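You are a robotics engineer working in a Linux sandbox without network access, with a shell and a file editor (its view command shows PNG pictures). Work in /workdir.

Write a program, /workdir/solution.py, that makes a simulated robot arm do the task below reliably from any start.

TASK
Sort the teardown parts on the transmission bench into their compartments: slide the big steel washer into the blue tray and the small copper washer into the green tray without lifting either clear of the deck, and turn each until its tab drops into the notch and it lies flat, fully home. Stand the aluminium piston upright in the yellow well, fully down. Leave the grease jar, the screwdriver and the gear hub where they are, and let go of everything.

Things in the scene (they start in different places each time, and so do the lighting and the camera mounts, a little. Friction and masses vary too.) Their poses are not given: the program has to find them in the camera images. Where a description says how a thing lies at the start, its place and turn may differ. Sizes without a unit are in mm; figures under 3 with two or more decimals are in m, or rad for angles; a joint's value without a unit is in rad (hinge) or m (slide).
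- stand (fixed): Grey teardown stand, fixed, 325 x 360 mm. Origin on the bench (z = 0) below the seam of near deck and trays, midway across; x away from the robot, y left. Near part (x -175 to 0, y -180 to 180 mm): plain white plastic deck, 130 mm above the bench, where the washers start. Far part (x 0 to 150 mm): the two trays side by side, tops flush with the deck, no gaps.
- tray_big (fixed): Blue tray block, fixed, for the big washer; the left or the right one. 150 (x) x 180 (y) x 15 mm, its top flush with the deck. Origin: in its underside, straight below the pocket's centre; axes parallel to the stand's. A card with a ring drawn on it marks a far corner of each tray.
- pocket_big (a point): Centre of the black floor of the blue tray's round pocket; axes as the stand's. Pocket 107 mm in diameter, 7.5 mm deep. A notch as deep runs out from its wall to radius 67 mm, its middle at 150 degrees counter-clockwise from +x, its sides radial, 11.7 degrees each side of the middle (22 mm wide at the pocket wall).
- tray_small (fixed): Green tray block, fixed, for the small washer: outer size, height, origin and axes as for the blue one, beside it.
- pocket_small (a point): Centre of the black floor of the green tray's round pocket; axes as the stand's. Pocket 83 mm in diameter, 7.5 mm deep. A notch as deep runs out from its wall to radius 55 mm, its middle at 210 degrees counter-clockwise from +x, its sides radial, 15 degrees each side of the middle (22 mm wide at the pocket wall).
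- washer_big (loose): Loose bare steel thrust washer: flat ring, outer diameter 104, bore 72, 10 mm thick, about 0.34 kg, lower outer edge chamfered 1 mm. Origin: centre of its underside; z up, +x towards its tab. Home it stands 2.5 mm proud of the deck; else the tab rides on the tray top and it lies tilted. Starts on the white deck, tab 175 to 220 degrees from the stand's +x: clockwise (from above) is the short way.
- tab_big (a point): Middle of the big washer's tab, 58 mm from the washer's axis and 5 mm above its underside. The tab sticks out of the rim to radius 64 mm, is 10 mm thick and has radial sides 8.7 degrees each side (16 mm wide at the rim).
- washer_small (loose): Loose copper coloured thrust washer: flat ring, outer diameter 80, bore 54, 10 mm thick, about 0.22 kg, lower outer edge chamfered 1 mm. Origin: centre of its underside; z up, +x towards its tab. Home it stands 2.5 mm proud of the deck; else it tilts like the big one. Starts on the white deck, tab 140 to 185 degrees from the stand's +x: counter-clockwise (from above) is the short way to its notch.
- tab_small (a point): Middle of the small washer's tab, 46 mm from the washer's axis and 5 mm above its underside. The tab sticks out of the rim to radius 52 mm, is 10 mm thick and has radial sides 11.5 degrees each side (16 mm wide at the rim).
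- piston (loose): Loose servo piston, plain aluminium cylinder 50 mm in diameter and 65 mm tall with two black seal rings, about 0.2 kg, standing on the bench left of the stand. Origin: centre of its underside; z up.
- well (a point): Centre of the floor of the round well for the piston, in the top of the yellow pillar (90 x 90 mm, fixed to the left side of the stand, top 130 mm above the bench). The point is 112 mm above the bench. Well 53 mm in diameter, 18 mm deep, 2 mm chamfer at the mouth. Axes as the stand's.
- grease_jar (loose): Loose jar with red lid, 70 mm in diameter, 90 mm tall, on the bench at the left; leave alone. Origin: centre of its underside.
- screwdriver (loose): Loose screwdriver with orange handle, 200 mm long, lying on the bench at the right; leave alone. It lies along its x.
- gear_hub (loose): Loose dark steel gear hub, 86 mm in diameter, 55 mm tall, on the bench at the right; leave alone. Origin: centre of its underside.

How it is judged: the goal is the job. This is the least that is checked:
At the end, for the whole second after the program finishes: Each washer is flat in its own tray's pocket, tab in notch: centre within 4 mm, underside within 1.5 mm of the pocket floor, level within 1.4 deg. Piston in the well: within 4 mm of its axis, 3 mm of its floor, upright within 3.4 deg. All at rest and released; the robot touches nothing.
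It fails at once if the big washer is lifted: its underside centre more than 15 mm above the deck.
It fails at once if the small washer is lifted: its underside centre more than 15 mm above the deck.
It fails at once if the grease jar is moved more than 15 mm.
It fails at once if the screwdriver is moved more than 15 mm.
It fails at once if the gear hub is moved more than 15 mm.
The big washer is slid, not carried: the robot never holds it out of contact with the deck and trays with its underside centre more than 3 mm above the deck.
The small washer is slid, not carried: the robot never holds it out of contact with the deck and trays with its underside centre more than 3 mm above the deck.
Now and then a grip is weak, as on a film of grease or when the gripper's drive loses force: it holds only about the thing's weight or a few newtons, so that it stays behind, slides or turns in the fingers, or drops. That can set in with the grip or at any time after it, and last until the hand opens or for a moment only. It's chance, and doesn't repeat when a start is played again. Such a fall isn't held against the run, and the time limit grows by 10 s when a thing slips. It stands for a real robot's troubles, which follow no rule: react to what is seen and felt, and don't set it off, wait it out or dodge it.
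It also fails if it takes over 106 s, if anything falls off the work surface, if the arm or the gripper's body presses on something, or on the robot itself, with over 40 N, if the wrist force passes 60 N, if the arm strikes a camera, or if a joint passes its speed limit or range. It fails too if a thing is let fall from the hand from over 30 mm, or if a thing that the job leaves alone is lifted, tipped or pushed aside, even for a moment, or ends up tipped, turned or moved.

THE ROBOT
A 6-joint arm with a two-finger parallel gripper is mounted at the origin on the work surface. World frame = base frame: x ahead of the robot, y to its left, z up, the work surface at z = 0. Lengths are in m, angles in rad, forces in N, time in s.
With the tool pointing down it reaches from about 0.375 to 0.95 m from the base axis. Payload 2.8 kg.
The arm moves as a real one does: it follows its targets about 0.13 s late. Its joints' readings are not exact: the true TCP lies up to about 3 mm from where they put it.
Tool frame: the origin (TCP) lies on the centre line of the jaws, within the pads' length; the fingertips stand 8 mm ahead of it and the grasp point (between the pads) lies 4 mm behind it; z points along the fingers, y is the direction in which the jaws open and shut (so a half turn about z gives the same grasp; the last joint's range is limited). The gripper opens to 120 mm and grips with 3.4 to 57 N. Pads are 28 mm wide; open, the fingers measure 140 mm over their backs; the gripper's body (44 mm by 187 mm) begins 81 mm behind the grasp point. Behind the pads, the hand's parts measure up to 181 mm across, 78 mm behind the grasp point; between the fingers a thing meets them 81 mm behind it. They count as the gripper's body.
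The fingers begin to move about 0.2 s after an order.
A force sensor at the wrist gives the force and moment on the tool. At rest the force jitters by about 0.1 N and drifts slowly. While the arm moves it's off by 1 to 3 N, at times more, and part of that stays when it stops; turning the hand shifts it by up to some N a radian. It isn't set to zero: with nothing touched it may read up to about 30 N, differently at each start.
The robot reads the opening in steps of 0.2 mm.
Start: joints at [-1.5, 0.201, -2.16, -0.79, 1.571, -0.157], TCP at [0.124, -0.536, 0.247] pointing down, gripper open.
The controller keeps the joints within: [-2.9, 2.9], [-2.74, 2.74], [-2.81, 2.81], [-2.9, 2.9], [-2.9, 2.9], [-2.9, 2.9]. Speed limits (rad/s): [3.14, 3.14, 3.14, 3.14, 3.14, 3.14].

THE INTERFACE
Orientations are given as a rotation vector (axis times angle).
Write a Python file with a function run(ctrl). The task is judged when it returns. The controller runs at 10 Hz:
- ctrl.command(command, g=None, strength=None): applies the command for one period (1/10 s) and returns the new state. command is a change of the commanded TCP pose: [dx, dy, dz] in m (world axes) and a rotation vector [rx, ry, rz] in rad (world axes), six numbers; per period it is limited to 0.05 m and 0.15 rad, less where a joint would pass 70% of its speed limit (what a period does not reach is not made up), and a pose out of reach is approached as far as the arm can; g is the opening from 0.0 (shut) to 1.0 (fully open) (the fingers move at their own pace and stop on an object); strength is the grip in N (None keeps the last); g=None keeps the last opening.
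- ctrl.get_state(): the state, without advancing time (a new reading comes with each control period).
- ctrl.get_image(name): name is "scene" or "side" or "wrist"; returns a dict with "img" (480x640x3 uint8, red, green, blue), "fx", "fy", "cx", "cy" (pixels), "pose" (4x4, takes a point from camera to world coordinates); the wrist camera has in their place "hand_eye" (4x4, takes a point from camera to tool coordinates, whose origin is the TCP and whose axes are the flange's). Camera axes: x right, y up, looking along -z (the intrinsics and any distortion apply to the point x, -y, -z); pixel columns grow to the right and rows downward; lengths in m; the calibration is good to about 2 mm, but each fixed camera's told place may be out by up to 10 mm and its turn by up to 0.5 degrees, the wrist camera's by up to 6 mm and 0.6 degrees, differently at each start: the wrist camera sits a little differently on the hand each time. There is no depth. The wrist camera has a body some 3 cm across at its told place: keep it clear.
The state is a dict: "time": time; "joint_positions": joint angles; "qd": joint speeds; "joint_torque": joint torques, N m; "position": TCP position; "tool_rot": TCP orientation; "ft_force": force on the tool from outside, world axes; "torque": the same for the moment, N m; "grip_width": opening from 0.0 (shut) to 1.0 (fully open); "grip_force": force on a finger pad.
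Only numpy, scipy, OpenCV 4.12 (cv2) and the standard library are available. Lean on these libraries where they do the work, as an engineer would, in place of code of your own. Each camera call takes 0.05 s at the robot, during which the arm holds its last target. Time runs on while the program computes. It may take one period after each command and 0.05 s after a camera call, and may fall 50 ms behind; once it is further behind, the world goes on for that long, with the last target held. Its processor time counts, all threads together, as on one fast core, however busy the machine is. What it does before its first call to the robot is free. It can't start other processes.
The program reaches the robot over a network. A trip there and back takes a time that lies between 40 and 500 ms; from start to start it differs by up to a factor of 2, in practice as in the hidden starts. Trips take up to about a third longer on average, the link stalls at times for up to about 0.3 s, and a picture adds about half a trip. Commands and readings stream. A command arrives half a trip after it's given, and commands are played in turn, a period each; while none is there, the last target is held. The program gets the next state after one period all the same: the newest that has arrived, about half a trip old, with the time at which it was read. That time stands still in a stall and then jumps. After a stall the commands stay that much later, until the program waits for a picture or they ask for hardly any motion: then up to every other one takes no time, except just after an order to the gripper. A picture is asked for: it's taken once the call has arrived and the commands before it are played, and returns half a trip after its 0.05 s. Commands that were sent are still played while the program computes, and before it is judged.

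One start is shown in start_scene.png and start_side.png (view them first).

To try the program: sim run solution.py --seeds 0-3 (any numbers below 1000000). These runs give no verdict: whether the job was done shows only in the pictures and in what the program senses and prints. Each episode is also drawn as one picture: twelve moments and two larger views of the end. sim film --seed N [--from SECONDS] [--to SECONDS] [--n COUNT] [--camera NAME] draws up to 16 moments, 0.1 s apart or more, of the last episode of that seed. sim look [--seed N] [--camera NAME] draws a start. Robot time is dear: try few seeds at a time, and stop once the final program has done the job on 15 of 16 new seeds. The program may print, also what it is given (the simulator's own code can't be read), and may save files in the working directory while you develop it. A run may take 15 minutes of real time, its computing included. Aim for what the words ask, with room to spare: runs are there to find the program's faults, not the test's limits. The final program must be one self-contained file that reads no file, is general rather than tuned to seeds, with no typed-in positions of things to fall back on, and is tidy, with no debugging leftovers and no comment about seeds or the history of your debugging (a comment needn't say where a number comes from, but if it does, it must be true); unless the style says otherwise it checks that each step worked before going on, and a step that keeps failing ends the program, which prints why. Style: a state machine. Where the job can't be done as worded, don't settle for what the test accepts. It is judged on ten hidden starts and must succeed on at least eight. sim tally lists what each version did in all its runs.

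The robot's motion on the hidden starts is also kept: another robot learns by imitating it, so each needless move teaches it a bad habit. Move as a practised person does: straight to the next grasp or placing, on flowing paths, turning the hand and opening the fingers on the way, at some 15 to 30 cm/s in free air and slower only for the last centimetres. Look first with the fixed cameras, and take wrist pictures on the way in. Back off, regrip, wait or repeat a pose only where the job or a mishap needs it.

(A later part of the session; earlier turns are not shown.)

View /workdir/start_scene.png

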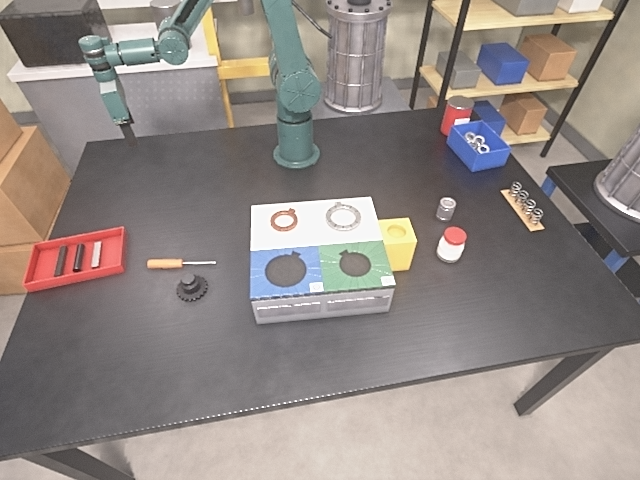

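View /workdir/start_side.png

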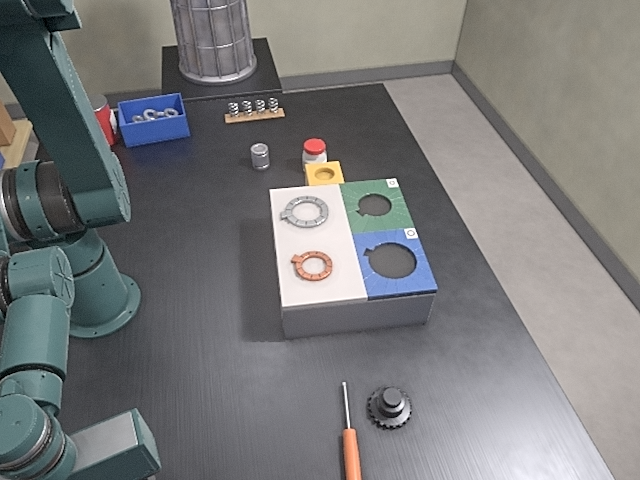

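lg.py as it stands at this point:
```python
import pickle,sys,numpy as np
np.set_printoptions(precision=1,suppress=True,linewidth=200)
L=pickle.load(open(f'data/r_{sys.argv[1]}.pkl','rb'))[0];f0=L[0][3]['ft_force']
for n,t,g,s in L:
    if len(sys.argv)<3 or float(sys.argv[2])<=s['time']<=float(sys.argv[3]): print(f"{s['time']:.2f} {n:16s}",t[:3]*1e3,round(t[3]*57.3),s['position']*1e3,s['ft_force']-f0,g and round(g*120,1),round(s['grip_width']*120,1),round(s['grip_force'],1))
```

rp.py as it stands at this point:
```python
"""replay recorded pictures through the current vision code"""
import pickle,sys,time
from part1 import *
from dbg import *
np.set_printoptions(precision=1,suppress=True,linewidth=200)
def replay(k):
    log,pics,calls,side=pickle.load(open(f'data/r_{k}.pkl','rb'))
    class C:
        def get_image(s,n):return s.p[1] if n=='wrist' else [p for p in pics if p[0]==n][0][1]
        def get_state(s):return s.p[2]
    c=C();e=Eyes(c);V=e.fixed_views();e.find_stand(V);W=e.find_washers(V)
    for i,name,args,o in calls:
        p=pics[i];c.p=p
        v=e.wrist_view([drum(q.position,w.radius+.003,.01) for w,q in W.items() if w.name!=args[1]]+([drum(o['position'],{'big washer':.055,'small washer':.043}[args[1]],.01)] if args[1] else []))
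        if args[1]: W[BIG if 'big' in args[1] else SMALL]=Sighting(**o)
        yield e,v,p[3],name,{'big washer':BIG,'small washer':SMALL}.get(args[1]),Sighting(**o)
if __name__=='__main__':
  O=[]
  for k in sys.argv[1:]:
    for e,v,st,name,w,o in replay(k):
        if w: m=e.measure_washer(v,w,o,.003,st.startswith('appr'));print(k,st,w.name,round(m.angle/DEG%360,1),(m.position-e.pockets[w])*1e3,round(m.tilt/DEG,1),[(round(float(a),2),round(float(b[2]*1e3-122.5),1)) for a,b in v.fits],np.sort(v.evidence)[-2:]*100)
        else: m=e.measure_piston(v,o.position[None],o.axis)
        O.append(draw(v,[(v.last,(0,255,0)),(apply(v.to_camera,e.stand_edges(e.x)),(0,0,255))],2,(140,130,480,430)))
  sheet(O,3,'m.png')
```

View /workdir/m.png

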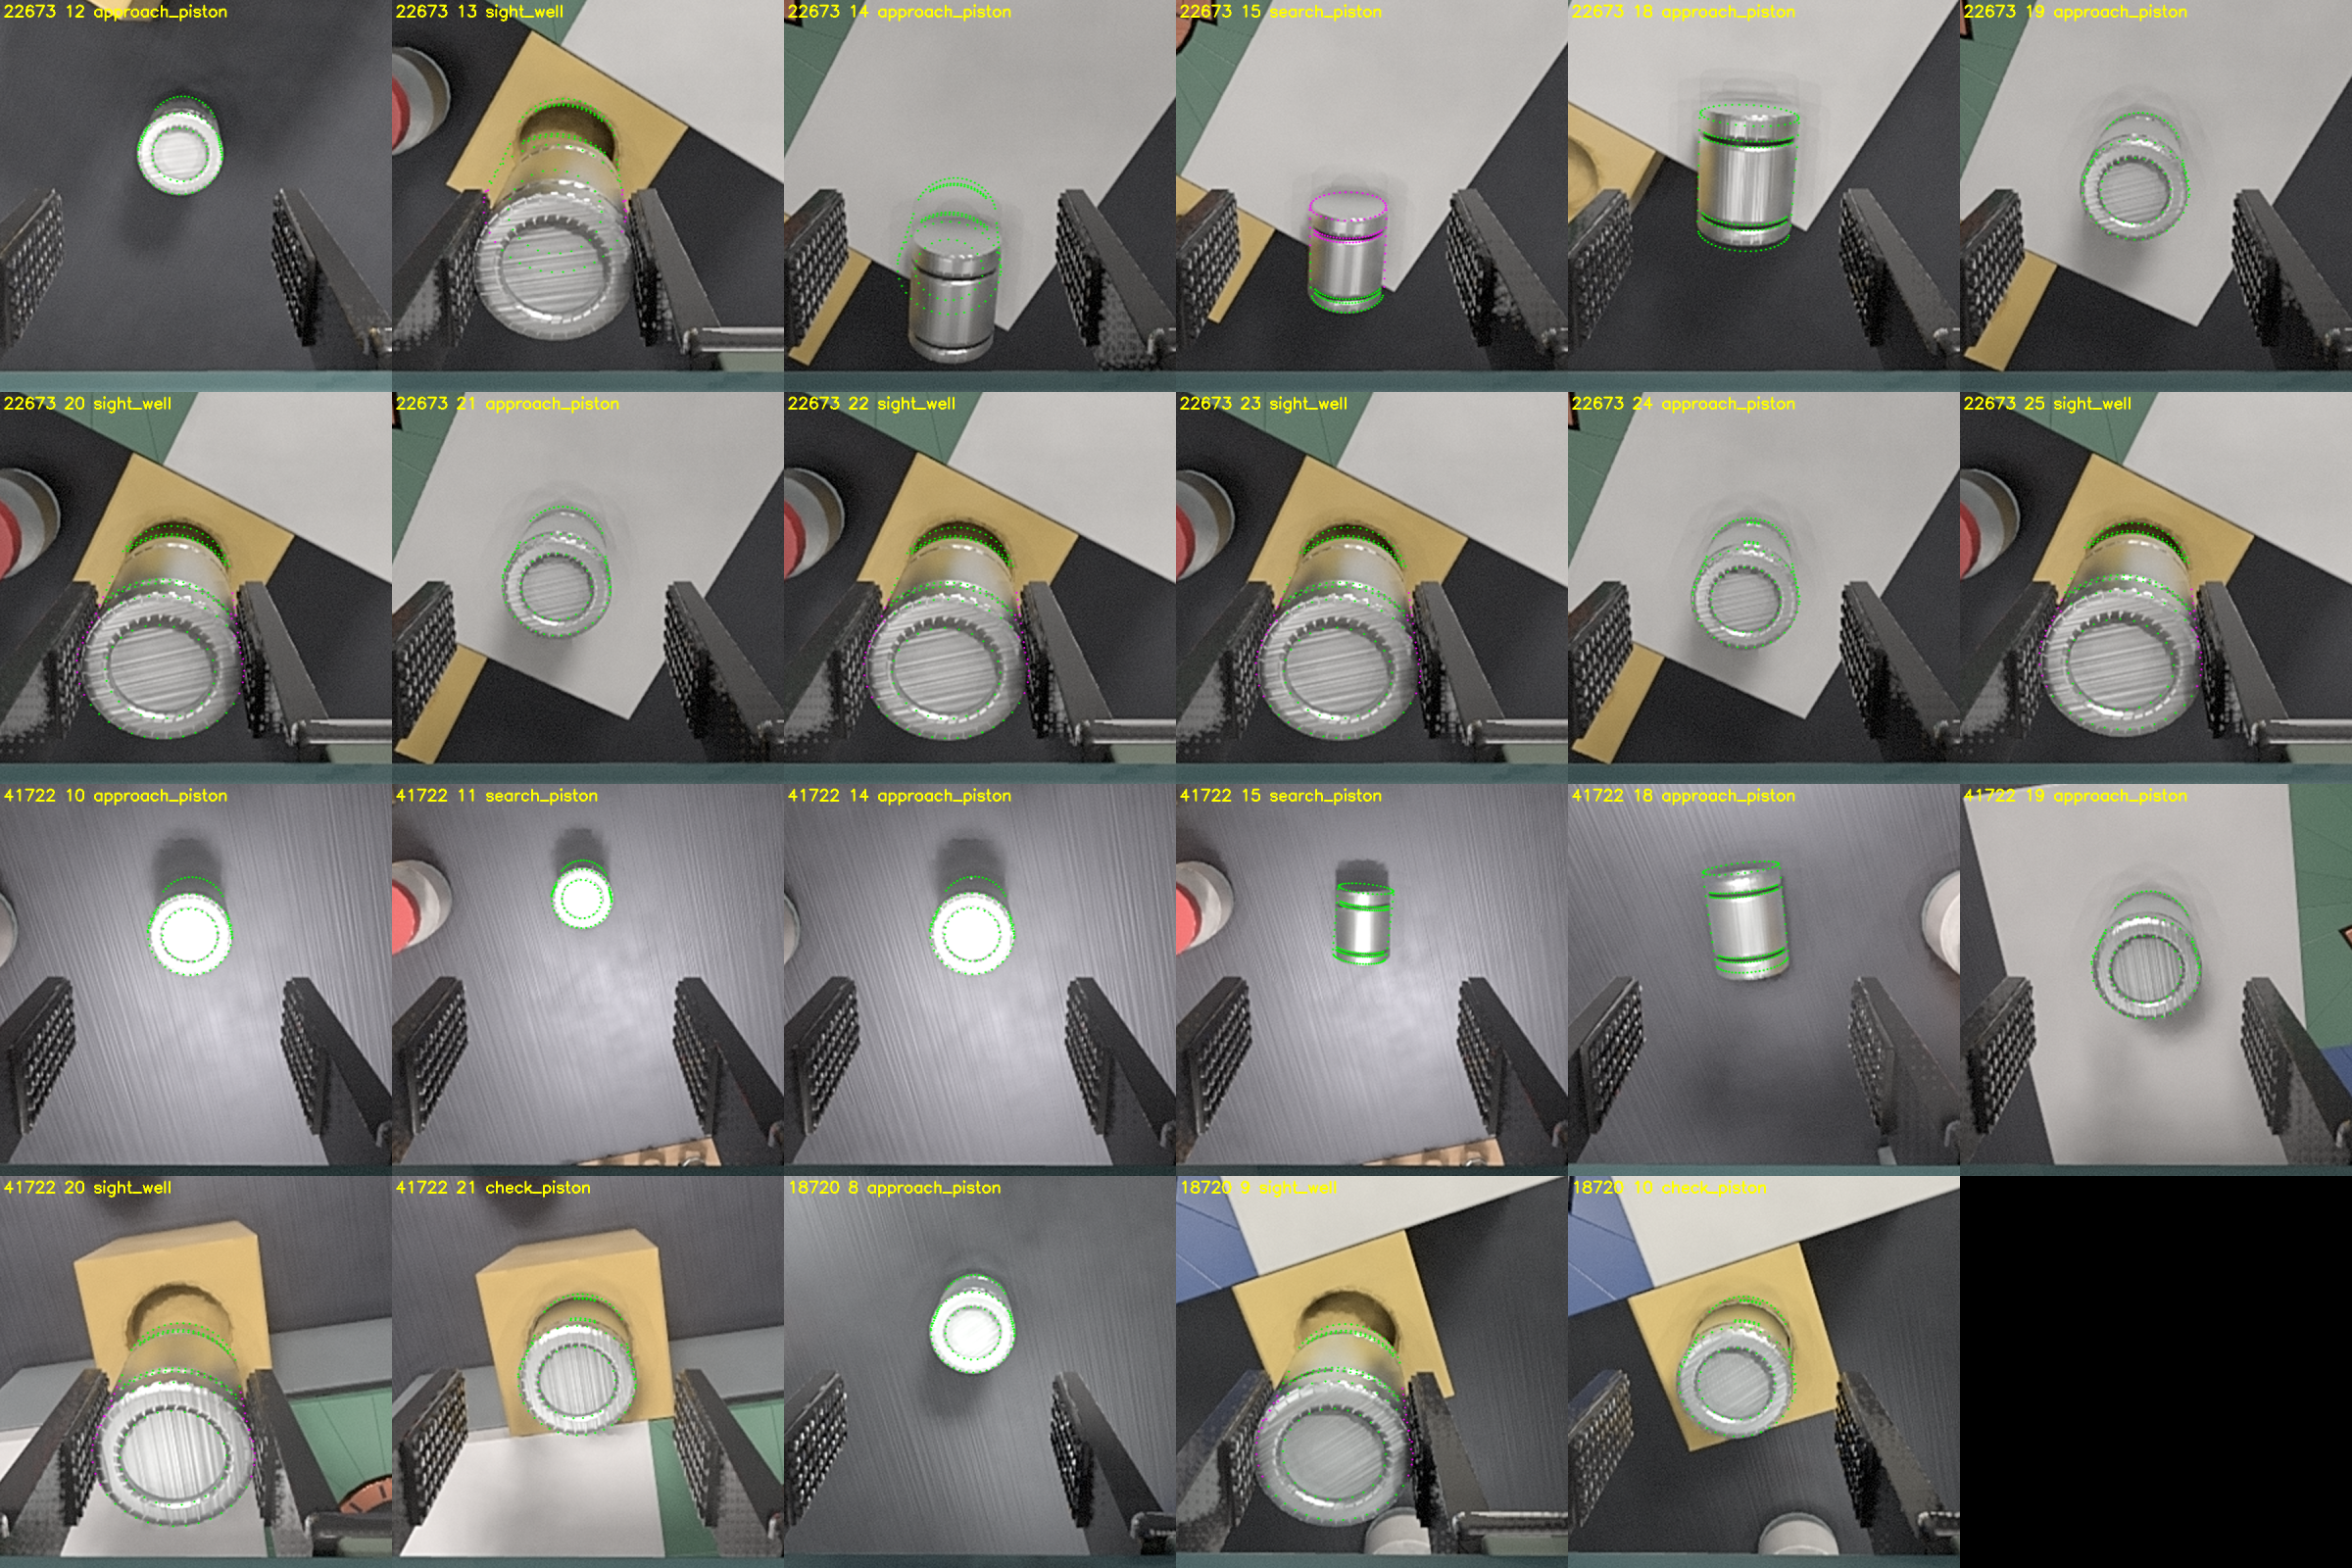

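```bash
cd /workdir && cat t5.py; python3 t5.py 22673 53740 | head -120; ls data
```

```bash
cd /workdir && python3 lg.py 41722 | grep -n "washer" | awk 'NR>20 && NR<175' | cut -c1-170; python3 rp.py 41722
```

```text
import pickle,sys,numpy as np
np.set_printoptions(precision=1,suppress=True,linewidth=200)
for k in sys.argv[1:]:
  L=pickle.load(open(f'data/r_{k}.pkl','rb'))[0];print(k);prev=''
  for n,t,g,s in L:
    if n=='insert_piston' and prev!=n: f0=s['ft_force'];m0=s['torque'];print('--')
    prev=n
    if n in('insert_piston','release_piston') and s['position'][2]<.173:
        F=s['ft_force']-f0;M=s['torque']-m0
        print(f"{s['time']:.2f}",t[:3]*1e3,s['position']*1e3,F,M*1e3,[((np.array([-M[1],M[0]])+h*F[:2])/F[2]*1e3) for h in(-.038,)] if F[2]>3 else '')
22673
--
64.40 [605.9 318.2 169.2] [605.6 319.9 172.4] [ 1.  -0.2  0. ] [-11.7  23.9   0.8] 
64.51 [605.9 318.2 167.3] [606.  319.2 170.4] [0.3 0.1 0.1] [-2.4 10.2  5.5] 
64.61 [605.9 318.2 165.4] [607.1 319.5 170.1] [-2.9  0.2  7.7] [-164.9  796.2  -24.1] [array([-89.7, -22.3])]
64.69 [607.1 319.5 170.1] [608.  319.8 169.9] [-4.5 -0.3 13.2] [-321.6 1171.4  -39.7] [array([-75.7, -23.6])]
64.80 [607.1 319.5 170.1] [609.2 320.3 169.8] [-6.9 -1.3 18.9] [-518.9 1588.8  -23.2] [array([-70.1, -24.7])]
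64.90 [607.1 319.5 170.1] [609.4 320.3 169.8] [-5.7 -0.9 17.9] [-431.  1298.5  -14.9] [array([-60.6, -22.2])]
64.99 [607.1 319.5 170.1] [609.4 320.2 169.8] [-4.2 -0.4 17.1] [-283.7  932.     8.4] [array([-45. , -15.7])]
65.10 [607.  319.4 173.3] [609.4 320.2 169.8] [-2.6  0.3 17.4] [-91.3 462.4  10.3] [array([-20.9,  -5.8])]
65.20 [606.6 319.1 182.8] [609.4 320.1 169.9] [ 4.   2.5 10.1] [ 416.2 -946.9   51.4] [array([78.9, 32.1])]
65.31 [606.1 318.6 197.2] [605.4 318.3 170.2] [1.5 0.8 0.5] [  17.  -174.7   27.2] 
53740
--
36.30 [558.2 162.7 167.5] [559.1 162.9 171. ] [ 0.  -0.4  0.1] [  7.5 -10.4  11.1] 
36.40 [558.2 162.7 165.6] [559.  162.9 168.7] [ 0.4  0.1 -0.1] [ 7.4 -2.  11.4] 
36.51 [558.2 162.7 163.7] [558.9 162.9 166.5] [-0.2 -0.2 -0.1] [12.2 -4.7 18.2] 
36.59 [558.2 162.7 161.8] [559.7 163.2 166.2] [-4.6 -0.   9.9] [ -60.  1015.1  -54.1] [array([-85.4,  -6. ])]
36.70 [559.7 163.2 166.2] [561.1 163.5 166.1] [-8.8 -0.5 18.7] [-202.9 1897.8  -69.4] [array([-83.5,  -9.9])]
36.81 [559.7 163.2 166.2] [562.  163.8 165.9] [-15.1  -0.9  29. ] [-324.2 3182.6  -37.6] [array([-90.1, -10.1])]
36.91 [559.7 163.2 166.2] [562.3 163.8 165.9] [-10.6  -0.4  23.6] [-157.2 2138.2  -44.9] [array([-73.7,  -6. ])]
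37.01 [559.7 163.2 166.2] [562.2 163.7 165.9] [-3.8  0.6 19.7] [ 24.4 743.4   8.4] [array([-30.6,   0.2])]
37.11 [559.6 163.2 169.4] [562.2 163.6 166. ] [ 0.1  1.  17. ] [ 124.  -109.4   23.3] [array([6.2, 5.1])]
37.21 [559.2 163.1 179. ] [561.2 163.2 166.1] [4.  0.8 7.4] [ 108.1 -889.5   37.2] [array([99.5, 10.6])]
37.31 [558.7 162.9 193.4] [555.3 162.4 166.9] [-1.   0.4 -1.7] [-4.7 70.9  2.4] 
--
38.96 [557.3 167.7 166.9] [558.6 167.5 171.1] [-0.   0.1  0.3] [ 3.5 24.6  0.1] 
39.06 [557.3 167.7 165. ] [558.3 167.7 168.5] [-0.1 -0.3  0.1] [ 9.  19.5 11.9] 
39.16 [557.3 167.7 163.1] [558.1 167.9 166.3] [-0.  -0.4  0.4] [27.8  9.8  8.2] 
39.27 [557.3 167.7 161.2] [557.9 167.9 164. ] [-0.5 -0.2  0. ] [13.6 24.2 19.2] 
39.36 [557.3 167.7 159.2] [557.8 167.9 162.1] [-0.  -0.2  0.1] [16.6  7.7 20.4] 
39.46 [557.3 167.7 156.7] [557.7 167.9 160. ] [ 0.1 -0.1  0.4] [-9.2 20.7  8.7] 
39.56 [557.3 167.7 153.5] [557.7 167.9 157.9] [ 0.3 -0.5  0.8] [ 1.7 31.8 -3.6] 
39.67 [557.3 167.7 150.1] [557.7 167.9 154.7] [-0.3 -0.6  0. ] [17.9 -3.3 19.1] 
39.76 [557.3 167.7 147.6] [557.6 167.9 151.6] [ 0.5 -0.4  0. ] [12.8 19.9 10. ] 
39.87 [557.3 167.7 147.6] [557.4 167.8 148.3] [-5.  -1.3  8.1] [-215.3 1087.7   39.8] [array([-110.9,  -20.5])]
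39.97 [557.3 167.7 147.6] [558.2 168.  148.3] [-2.4 -1.   6.6] [-73.9 662.4  41. ] [array([-87.3,  -5.3])]
40.06 [557.3 167.7 147.6] [558.4 168.  148.3] [-2.8 -1.2  7.7] [-84.5 819.7  66.1] [array([-93. ,  -4.9])]
40.16 [557.3 167.7 147.6] [558.2 168.  147.8] [ 0.7 -0.2  2.8] [-0.4  0.4  6.4] 
40.25 [557.3 167.7 151. ] [558.2 168.1 147.6] [0.3 0.1 2.7] [17.8  5.8  2.1] 
40.36 [557.3 167.7 161. ] [558.  168.  147.5] [0.4 0.1 2.4] [-6.  17.7  3.4] 
40.47 [557.3 167.7 177.6] [555.  167.6 150.9] [-0.1 -0.4  1.9] [ 4.4 14.6  1.7] 
40.57 [557.3 167.7 194.3] [553.  167.3 163.1] [-0.1  0.3  1.9] [ 3.9 39.6 -1.5] 
p1.pkl
r_12597.pkl
r_15294.pkl
r_18720.pkl
r_21980.pkl
r_22673.pkl
r_34609.pkl
r_37.pkl
r_41722.pkl
r_44163.pkl
r_53740.pkl
r_72441.pkl
r_74142.pkl
r_74810.pkl
r_8140.pkl
r_89601.pkl
s0.pkl
s1.pkl
s10.pkl
s11.pkl
s12.pkl
s13.pkl
s14.pkl
s15.pkl
s2.pkl
s3.pkl
s4.pkl
s5.pkl
s6.pkl
s7.pkl
s8.pkl
s9.pkl
```

```text
21:2.81 approach_washer  [ 433.6 -174.4  206.3] -112 [ 395.4 -213.6  211.2] [-0.4  0.3  0.1] 13.9 13.9 0.0
22:2.91 approach_washer  [ 450.8 -154.2  204. ] -113 [ 412.8 -193.9  209.3] [-0.6  0.3 -0. ] 13.9 13.9 0.0
23:3.01 approach_washer  [ 468.1 -134.1  201.8] -115 [ 429.9 -174.   207.1] [-0.9  0.3  0.1] 13.9 13.9 0.0
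24:3.11 approach_washer  [ 485.3 -114.   199.5] -117 [ 447.  -154.1  204.8] [-1.3 -0.1  0.6] 13.9 13.9 0.0
25:3.22 approach_washer  [500.1 -96.7 197.6] -119 [ 465.6 -132.5  202.4] [ 0.4 -0.3  1.3] 13.9 13.9 0.0
26:3.31 approach_washer  [510.6 -84.4 196.2] -120 [ 480.8 -114.8  200.4] [-0.3  0.  -0.7] 13.9 13.9 0.0
27:3.42 approach_washer  [516.9 -77.  195.3] -121 [496.6 -96.9 198.7] [-0.8  0.2 -1.5] 13.9 13.9 0.0
28:3.51 approach_washer  [519.1 -74.5 195.1] -121 [506.5 -85.7 197.8] [-0.4  1.4  0.2] 13.9 13.9 0.0
29:3.61 approach_washer  [519.1 -74.5 195.1] -121 [513.4 -78.1 197.2] [ 0.3  0.9 -0.2] 13.9 13.9 0.0
30:3.71 approach_washer  [519.1 -74.5 195.1] -121 [517.3 -75.3 196.6] [-0.3  0.5 -0.2] 13.9 13.9 0.0
38:4.88 tow_washer       [520.5 -72.5 141.7] -123 [522.8 -73.1 150.2] [ 0.2  0.3 -0. ] 44.2 13.9 0.0
39:4.98 tow_washer       [520.5 -72.5 141.7] -123 [521.8 -72.7 144.6] [-0.3  0.1 -0.2] 44.2 13.9 0.0
40:5.08 tow_washer       [520.5 -72.5 141.7] -123 [521.2 -72.5 142. ] [ 0.1  0.  -0.1] 44.2 13.9 0.0
41:5.18 tow_washer       [523.  -70.5 141.9] -123 [521.3 -72.5 141.7] [0.2 0.5 0.3] 44.2 17.2 0.0
42:5.28 tow_washer       [530.8 -64.6 142.5] -123 [521.7 -72.3 141.7] [-1.1 -0.1  1.1] 44.2 27.2 8.6
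43:5.38 tow_washer       [542.6 -55.6 143.3] -123 [523.9 -70.2 141.6] [-1.9 -2.3  4.7] 44.2 27.2 9.4
44:5.47 tow_washer       [555.2 -45.9 143.3] -123 [530.1 -64.  141.4] [-3.5 -1.2  6.6] 44.2 27.2 10.3
45:5.58 tow_washer       [567.7 -36.2 143.3] -123 [540.5 -55.5 141.2] [-2.8 -2.1  6.7] 44.2 27.2 10.5
46:5.67 tow_washer       [577.6 -28.5 143.3] -123 [554.  -45.1 141.8] [-1.1 -0.4 -0.2] 44.2 27.4 10.7
47:5.78 tow_washer       [585.5 -22.4 143.2] -123 [566.9 -35.1 141.8] [-0.2  0.4  0.6] 44.2 27.4 10.7
48:5.88 tow_washer       [593.3 -16.3 143.2] -123 [577.  -27.3 141.8] [-0.5  0.3  1.1] 44.2 27.4 10.7
49:5.98 tow_washer       [601.6  -9.8 143.2] -123 [585.6 -20.9 141.8] [-0.5  0.9  0.3] 25.5 27.4 10.7
50:6.07 tow_washer       [613.4  -0.4 143.2] -123 [592.6 -15.6 141.9] [ 0.1 -0.  -0.8] 25.5 27.4 10.6
51:6.18 tow_washer       [625.7   9.4 143.2] -123 [603.5  -7.3 142. ] [ 0.   0.3 -0.3] 25.5 27.4 10.6
52:6.28 tow_washer       [638.   19.3 143.2] -123 [615.2   1.6 142.2] [-0.1  0.1  0.4] 25.5 27.4 10.6
53:6.38 tow_washer       [650.2  29.3 143.2] -123 [626.4  10.5 142.3] [-0.6 -0.5  0.8] 25.5 25.9 0.5
54:6.48 tow_washer       [662.4  39.4 143.2] -123 [639.6  21.2 142.1] [-0.4 -0.5  0.4] 25.5 25.5 0.6
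55:6.57 tow_washer       [674.5  49.7 143.2] -123 [649.2  29.2 142.1] [-0.1 -0.4  0.3] 25.5 25.5 0.7
56:6.67 tow_washer       [686.4  60.2 143.2] -123 [662.1  39.7 142. ] [-1.  -0.4 -0.2] 25.5 25.5 0.8
57:6.78 tow_washer       [696.7  69.7 143.2] -123 [674.9  50.7 141.9] [-0.5 -1.5  1. ] 25.5 25.5 1.1
58:6.78 tow_washer       [701.8  74.9 143.2] -123 [674.9  50.7 141.9] [-0.5 -1.5  1. ] 25.5 25.5 1.1
59:6.97 tow_washer       [704.3  77.5 142. ] -123 [695.   69.3 141.6] [-0.7 -0.9  0.4] 25.5 25.5 0.9
60:7.08 tow_washer       [706.5  80.1 139.9] -123 [700.   74.6 141.2] [-0.5 -0.   0.1] 25.5 25.5 0.9
61:7.17 tow_washer       [708.6  82.8 137.9] -123 [702.4  76.3 141.1] [-1.1 -0.5  1. ] 44.2 25.5 0.9
62:7.28 tow_washer       [710.4  86.  136.6] -123 [705.2  78.9 140.1] [-1.2 -0.3  1. ] 44.2 25.5 1.1
63:7.38 turn_washer      [710.1  88.6 136.6] -123 [707.4  81.1 138.6] [-3.3 -1.1  4.4] 44.2 25.5 3.1
64:7.48 turn_washer      [710.1  88.6 136.6] -123 [709.9  83.9 137.7] [-6.5 -1.4  8.2] 44.2 25.5 5.2
65:7.58 turn_washer      [710.1  88.6 136.6] -122 [711.   86.5 137.4] [-3.1 -1.7  5.4] 44.2 26.1 10.5
66:7.67 turn_washer      [710.1  88.6 136.6] -120 [711.1  88.1 136.9] [ 0.  -0.8  2.3] 44.2 26.2 10.6
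67:7.78 turn_washer      [710.1  88.6 136.6] -116 [711.   88.3 136.5] [ 1.  -0.8  1.6] 44.2 26.2 11.0
68:7.88 turn_washer      [710.1  88.6 136.6] -110 [710.9  88.7 136.5] [0.7 0.3 1. ] 44.2 26.2 10.9
69:7.98 turn_washer      [710.1  88.6 136.6] -102 [711.   88.8 136.5] [ 0.9 -0.5  1. ] 44.2 26.4 11.0
70:8.08 turn_washer      [710.1  88.6 136.6] -95 [710.9  88.9 136.5] [ 0.4 -0.3  0.9] 44.2 26.4 11.0
71:8.18 turn_washer      [710.1  88.6 136.6] -88 [710.9  88.9 136.5] [1.1 0.6 0.6] 44.2 26.4 11.0
72:8.28 turn_washer      [710.1  88.6 136.6] -82 [710.9  89.  136.5] [0.2 0.7 0.9] 44.2 26.4 11.0
73:8.38 turn_washer      [710.1  88.6 136.6] -78 [710.9  89.  136.5] [0.8 0.8 0.7] 44.2 26.4 11.0
74:8.48 turn_washer      [710.1  88.6 136.6] -75 [710.9  89.1 136.5] [0.7 0.4 0.8] 44.2 26.4 11.0
75:8.57 turn_washer      [710.1  88.6 136.6] -74 [710.9  89.1 136.5] [0.9 0.8 0.9] 44.2 26.4 11.0
76:8.68 turn_washer      [710.1  88.6 136.6] -74 [710.9  89.2 136.5] [1.1 0.3 1.4] 44.2 26.4 11.0
77:8.78 turn_washer      [710.1  88.6 136.6] -74 [710.9  89.2 136.5] [1.  0.6 1.6] 44.2 26.4 11.0
78:9.27 turn_washer      [710.1  88.6 136.6] -74 [710.7  89.2 136.4] [1.2 0.4 1.6] 13.9 26.4 11.1
79:9.36 turn_washer      [710.1  88.6 136.6] -74 [710.7  89.2 136.4] [1.2 0.5 1.4] 13.9 26.4 11.1
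80:9.46 turn_washer      [710.1  88.6 136.6] -74 [710.7  89.2 136.4] [1.3 0.4 1.7] 13.9 26.4 11.1
81:9.56 turn_washer      [710.1  88.6 136.6] -74 [710.7  89.2 136.4] [1.2 0.4 1.6] 13.9 26.4 11.1
82:9.67 approach_washer  [710.1  88.6 136.6] -74 [709.7  88.9 135.2] [ 0.1  0.2 -0.5] 13.9 17.4 0.0
83:9.77 approach_washer  [710.1  88.5 139.9] -74 [710.2  88.9 135.9] [0.4 0.3 0.7] 13.9 14.3 0.0
84:9.87 approach_washer  [710.1  88.5 149.9] -74 [709.3  88.9 134.9] [0.3 0.1 0.2] 13.9 13.9 0.0
85:9.97 approach_washer  [710.1  88.5 166.4] -74 [706.7  88.8 135.3] [-0.4  0.1 -1.6] 13.9 13.9 0.0
86:10.07 approach_washer  [710.1  88.6 183. ] -74 [706.9  88.9 147.8] [-0.7  1.1 -1.1] 13.9 13.9 0.0
87:10.17 approach_washer  [710.1  88.9 192.9] -74 [709.6  88.9 167.5] [1.1 0.6 0.1] 13.9 13.9 0.0
88:10.27 approach_washer  [710.   90.1 195.6] -74 [710.1  88.9 182.6] [0.  0.4 0.8] 13.9 13.9 0.0
89:10.37 approach_washer  [710.   90.1 195.6] -74 [710.5  89.  191.5] [ 0.1 -0.1  1.1] 13.9 13.9 0.0
90:10.47 approach_washer  [710.   90.1 195.6] -74 [710.   88.9 193.6] [-0.2  0.3  0.2] 13.9 13.9 0.0
98:11.61 tow_washer       [710.8  88.5 142.4] -75 [711.3  90.3 151. ] [ 0.2  0.2 -0.4] 44.2 13.9 0.0
99:11.72 tow_washer       [710.8  88.5 142.4] -75 [711.1  90.2 145.4] [-0.   0.4 -0. ] 44.2 13.9 0.0
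100:11.82 tow_washer       [710.8  88.5 142.4] -75 [710.7  90.2 142.4] [-0.  -0.1 -0.4] 44.2 13.9 0.0
101:11.91 tow_washer       [710.6  89.5 137.4] -75 [711.1  90.2 142.4] [ 0.3  0.1 -0. ] 44.2 16.1 0.0
102:12.02 turn_washer      [710.4  90.4 137.4] -75 [711.9  90.4 142.2] [-6.3  0.2  8.2] 44.2 29.2 10.7
103:12.10 turn_washer      [710.4  90.4 137.4] -75 [712.4  90.6 141.1] [-10.    0.2  15.2] 44.2 29.0 14.1
104:12.22 turn_washer      [710.4  90.4 137.4] -75 [712.5  90.7 140.9] [-12.1   0.4  16.5] 44.2 29.0 14.5
105:12.31 turn_washer      [710.4  90.4 137.4] -74 [712.5  90.7 140.9] [-12.4   0.4  16.8] 44.2 29.0 14.5
106:12.42 turn_washer      [710.4  90.4 137.4] -74 [712.5  90.6 140.9] [-11.6   0.5  15.8] 44.2 29.0 14.4
107:12.51 turn_washer      [710.4  90.4 137.4] -74 [712.6  90.5 140.9] [-11.2   0.1  15.4] 44.2 29.0 14.6
108:12.91 seat_washer      [710.4  90.4 137.4] -74 [712.6  90.5 140.9] [-11.2   0.   15.1] 44.2 29.0 14.8
109:13.02 seat_washer      [710.2  90.6 137.2] -73 [712.6  90.5 140.9] [-11.2  -0.   15.3] 44.2 29.0 14.8
110:13.12 seat_washer      [709.8  90.9 137.2] -71 [712.6  90.3 140.9] [-10.9  -0.6  14.9] 44.2 29.0 15.4
111:13.22 seat_washer      [709.6  91.2 136.9] -69 [712.6  90.3 140.7] [-7.5 -0.6 11.5] 44.2 29.2 16.2
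112:13.30 seat_washer      [709.4  91.3 136.2] -68 [712.6  90.5 140.7] [-4.7  0.4 10.4] 44.2 29.2 16.2
113:13.42 seat_washer      [709.2  91.5 135.4] -67 [712.7  90.5 140.5] [-5.9 -0.1 10.6] 44.2 29.2 17.2
114:13.51 seat_washer      [709.1  91.7 134.7] -65 [712.7  90.4 140.2] [-7.5 -0.6 13.6] 44.2 29.4 18.5
115:13.62 check_washer     [708.9  91.8 134.2] -64 [712.8  90.3 139.9] [-9.4 -1.  15.6] 13.9 29.4 20.0
116:13.71 check_washer     [708.9  91.8 134.2] -64 [712.8  90.2 139.7] [-10.5  -1.1  17.8] 13.9 29.4 20.8
117:13.81 check_washer     [708.9  91.8 134.2] -64 [712.8  90.1 139.6] [-11.   -1.2  18.4] 13.9 29.4 21.2
118:13.91 check_washer     [708.9  91.8 134.2] -64 [712.8  90.  139.5] [-11.4  -1.2  18.5] 13.9 29.4 21.1
119:14.37 approach_washer  [708.9  91.8 134.2] -64 [710.1  90.3 134.3] [0.3 0.2 0.3] 13.9 13.9 0.0
120:14.47 approach_washer  [708.9  91.8 137.6] -64 [709.7  90.2 133.8] [-0.   0.2 -0.6] 13.9 13.9 0.0
121:14.57 approach_washer  [708.9  91.8 147.6] -64 [709.4  90.2 133.7] [ 0.8  0.1 -0.1] 13.9 13.9 0.0
122:14.67 approach_washer  [707.6  91.9 164.2] -65 [705.7  90.7 132.6] [-0.2 -0.3 -2.4] 35.3 13.9 0.1
123:14.77 approach_washer  [696.5  92.8 183.8] -65 [705.4  91.3 144.6] [ 0.2  0.6 -0.3] 35.3 13.9 0.0
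124:14.86 approach_washer  [671.6  94.9 192. ] -67 [704.3  91.9 162.5] [ 0.5  0.1 -1.5] 35.3 13.9 0.0
125:14.97 approach_washer  [645.4  97.1 194.5] -69 [694.3  93.1 185.1] [ 2.5 -0.7  1.5] 35.3 17.2 0.0
126:15.07 approach_washer  [619.   99.3 195.4] -71 [668.2  95.2 190.5] [-0.1 -1.1 -0. ] 35.3 32.5 0.0
127:15.17 approach_washer  [592.7 101.5 195.7] -73 [642.   97.4 193.2] [-0.3  0.4  0.8] 35.3 35.1 0.0
128:15.27 approach_washer  [570.1 103.3 195.8] -75 [615.9  99.7 194.6] [ 0.4 -0.5  0.7] 35.3 35.3 0.0
129:15.37 approach_washer  [554.  104.7 195.8] -76 [590.6 101.8 195.1] [0.3 0.9 0.8] 35.3 35.3 0.0
130:15.47 approach_washer  [544.4 105.5 195.8] -77 [569.5 103.6 195.4] [ 0.4 -0.  -0.1] 35.3 35.3 0.0
131:15.57 approach_washer  [541.2 105.8 195.8] -77 [554.3 104.9 195.7] [-0.8 -0.1 -0.1] 35.3 35.3 0.0
132:15.67 approach_washer  [541.2 105.8 195.8] -77 [545.8 105.8 196. ] [-0.2  0.   0.1] 35.3 35.3 0.0
133:15.77 approach_washer  [541.2 105.8 195.8] -77 [542.7 106.  195.9] [ 0.3  0.3 -0. ] 35.3 35.3 0.0
141:16.93 tow_washer       [539.8 107.1 141.7] -76 [540.5 107.4 151.6] [ 1.1 -0.3  0.8] 63.4 35.3 0.0
142:17.03 tow_washer       [539.8 107.1 141.7] -76 [540.3 107.4 145.6] [ 0.4  0.6 -0.8] 63.4 35.3 0.0
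143:17.12 tow_washer       [539.8 107.1 141.7] -76 [540.  107.4 142.4] [-0.   0.1 -0.5] 63.4 35.3 0.0
144:17.23 tow_washer       [541.5 104.4 141.9] -76 [540.3 107.4 141.8] [-0.   0.4  0.3] 63.4 36.4 0.0
145:17.34 tow_washer       [546.8  96.4 142.5] -76 [540.6 107.4 141.8] [-1.1  0.3  0.4] 63.4 48.4 9.9
146:17.43 tow_washer       [555.   84.2 143.3] -76 [542.  106.9 141.8] [-2.7  3.2  2.2] 63.4 48.4 10.0
147:17.54 tow_washer       [563.9  71.2 143.4] -76 [548.5  97.7 142.7] [-1.4  2.4  3.1] 63.4 48.4 10.2
148:17.64 tow_washer       [570.9  61.2 143.4] -76 [553.1  85.1 140.7] [-5.   2.9  7.6] 63.4 48.2 11.0
149:17.74 tow_washer       [576.6  53.2 143.5] -76 [561.7  71.3 140.8] [-0.6  0.4  0.2] 63.4 48.2 10.6
150:17.84 tow_washer       [582.4  45.2 143.5] -76 [570.2  60.1 141.7] [-1.3 -0.8 -3.1] 63.4 48.2 10.5
151:17.94 tow_washer       [588.2  37.2 143.5] -76 [576.5  51.7 141.9] [-0.7  0.1 -3.6] 45.7 48.2 10.5
152:18.02 tow_washer       [595.5  27.4 143.5] -76 [581.8  45.2 142.3] [-0.3  0.6 -3.1] 45.7 48.2 10.5
153:18.14 tow_washer       [605.   14.9 143.6] -76 [589.2  35.6 142.4] [ 0.1 -0.  -3.3] 45.7 48.2 10.5
154:18.24 tow_washer       [614.7   2.6 143.6] -76 [597.1  25.4 142.5] [ 0.3  0.5 -3.5] 45.7 48.2 10.5
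155:18.33 tow_washer       [624.5  -9.6 143.7] -76 [606.4  14.5 143.4] [-0.7  1.6 -0.4] 45.7 46.2 0.7
156:18.44 tow_washer       [634.5 -21.7 143.7] -76 [617.1   1.6 143.7] [-0.9  2.9 -0.2] 45.7 45.6 1.1
157:18.54 tow_washer       [644.6 -33.6 143.8] -76 [627.  -10.4 143.8] [-1.1  1.9  0. ] 45.7 45.6 1.2
158:18.62 tow_washer       [655.  -45.5 143.8] -76 [635.4 -20.2 143.9] [-1.1  1.4  0.5] 45.7 45.6 1.2
159:18.73 tow_washer       [665.6 -57.1 143.9] -76 [646.6 -33.  144. ] [-1.6  1.4  1. ] 45.7 45.6 0.9
160:18.84 tow_washer       [676.3 -68.6 143.9] -76 [657.7 -45.6 143.9] [-2.   1.8  1.4] 45.7 45.6 1.3
161:18.93 tow_washer       [684.1 -76.6 143.8] -76 [667.3 -56.3 143.8] [-1.2  2.2  0.7] 45.7 45.6 1.5
162:19.03 tow_washer       [687.4 -80.  142. ] -76 [677.2 -67.3 143.7] [-0.8  0.7  1. ] 45.7 45.6 1.4
163:19.13 tow_washer       [689.9 -82.5 140.3] -76 [684.1 -75.1 143. ] [-0.6  1.2  0.9] 45.7 45.6 1.5
164:19.24 tow_washer       [692.4 -85.  138.6] -76 [687.7 -79.2 140.8] [-1.1  1.7  1.1] 45.7 45.6 2.1
165:19.33 tow_washer       [695.  -87.6 137.4] -76 [690.  -81.8 139.3] [-1.1  1.5  1.6] 63.4 45.6 2.3
166:19.44 turn_washer      [697.  -89.5 137.4] -76 [693.1 -84.6 138.2] [-1.6  1.4  2.3] 63.4 45.6 1.5
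167:19.54 turn_washer      [697.  -89.5 137.4] -76 [695.4 -87.4 137.3] [-1.8  0.7  1.8] 63.4 45.6 1.0
168:19.62 turn_washer      [697.  -89.5 137.4] -77 [696.7 -88.8 136.9] [-1.1  1.3  1.4] 63.4 46.0 3.3
169:19.74 turn_washer      [697.  -89.5 137.4] -80 [697.  -89.1 136.8] [-1.8  1.6  1.5] 63.4 46.8 9.3
170:19.84 turn_washer      [697.  -89.5 137.4] -84 [697.1 -89.7 136.8] [-0.4  0.1  0.2] 63.4 47.0 8.9
171:19.94 turn_washer      [697.  -89.5 137.4] -91 [697.1 -89.9 136.7] [ 0.8 -0.2 -0.7] 63.4 47.8 10.8
172:20.04 turn_washer      [697.  -89.5 137.4] -99 [697.  -90.  136.7] [ 0.  -0.1 -0.5] 63.4 47.8 10.8
173:20.12 turn_washer      [697.  -89.5 137.4] -106 [697.  -90.1 136.7] [-1.5 -1.3 -0.8] 63.4 47.8 10.7
174:20.24 turn_washer      [697.  -89.5 137.4] -110 [697.  -90.1 136.7] [ 0.2 -0.6 -0.3] 63.4 47.8 10.7
175:20.33 turn_washer      [697.  -89.5 137.4] -113 [696.9 -90.3 136.7] [-0.3 -1.6 -0.6] 63.4 47.8 10.7
176:20.44 turn_washer      [697.  -89.5 137.4] -114 [697.  -90.2 136.7] [ 0.4 -1.5 -0.3] 63.4 47.8 10.7
177:20.52 turn_washer      [697.  -89.5 137.4] -114 [696.9 -90.2 136.7] [ 0.4 -1.1 -0.3] 63.4 47.8 10.7
178:20.64 turn_washer      [697.  -89.5 137.4] -114 [696.9 -90.2 136.6] [-0.  -1.3 -0.1] 63.4 47.8 10.7
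179:21.08 seat_washer      [697.  -89.5 137.4] -114 [696.9 -90.2 136.6] [-0.1 -1.3 -0.3] 63.4 47.8 10.7
180:21.19 seat_washer      [697.  -89.5 137.5] -115 [697.  -89.9 136.6] [-0.  -1.5 -0.3] 63.4 47.8 10.7
181:21.28 seat_washer      [697.1 -89.5 137.5] -117 [697.1 -89.8 136.6] [ 0.3 -1.1 -0.6] 63.4 47.8 10.7
182:21.39 seat_washer      [697.2 -89.4 137.1] -119 [697.1 -89.6 136.6] [-0.2 -1.2  0.2] 63.4 47.8 10.7
183:21.48 seat_washer      [697.2 -89.4 136.4] -120 [697.1 -89.5 136.6] [ 0.2 -0.5 -0.5] 63.4 47.8 10.8
184:21.51 seat_washer      [697.3 -89.4 135.7] -121 [697.1 -89.4 136.6] [ 0.2 -0.8 -0.9] 63.4 47.8 10.8
185:21.51 seat_washer      [697.3 -89.4 135. ] -123 [697.1 -89.4 136.6] [ 0.2 -0.8 -0.9] 63.4 47.8 10.8
186:21.79 check_washer     [697.4 -89.4 134.5] -123 [698.  -88.6 136.2] [-0.3  2.3  2.7] 35.3 48.0 11.3
187:21.89 check_washer     [697.4 -89.4 134.5] -123 [698.1 -88.6 136.1] [-0.6  2.4  4. ] 35.3 48.0 11.5
188:21.98 check_washer     [697.4 -89.4 134.5] -123 [698.2 -88.5 136. ] [-0.7  2.9  5.6] 35.3 48.0 11.4
189:22.09 check_washer     [697.4 -89.4 134.5] -123 [698.2 -88.6 135.3] [0.4 2.8 5.9] 35.3 48.0 10.7
41722 approach_washer small washer 151.0 [-177.3 -174.7    7.5] 0.0 [(0.71, 7.5)] [-4.9 31.6]
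41722 turn_washer small washer 201.4 [-1.4  2.9  6.7] 0.3 [(0.31, 6.7), (0.26, 1.9), (0.22, -0.6)] [-2.3 48.1]
41722 approach_washer small washer 198.4 [ 1.3 -1.   7.5] 0.0 [(0.61, 7.5)] [-7.8 48.8]
41722 turn_washer small washer 200.3 [ 0.9 -1.5  3.5] 6.6 [(0.79, 3.6), (0.8, 3.5), (0.79, 2.7)] [-10.5  45. ]
41722 check_washer small washer 207.7 [ 1.6 -1.3  0.5] 0.7 [(0.75, 1.8), (0.77, 0.5), (0.8, 0.5)] [ -8.2 110.5]
41722 approach_washer big washer 198.4 [-170.9  184.9    7.5] 0.0 [(0.85, 7.5)] [ 9.8 79.5]
41722 turn_washer big washer 159.3 [-0.9 -0.   2.6] 4.5 [(0.92, 2.6), (0.91, 2.3), (0.91, 2.2)] [-0.7 82.6]
41722 check_washer big washer 151.2 [ 0.5  1.1 -1.8] 0.4 [(0.83, -0.1), (0.87, -0.2), (0.9, -1.8)] [-16.8 117.4]
```

View /workdir/m.png

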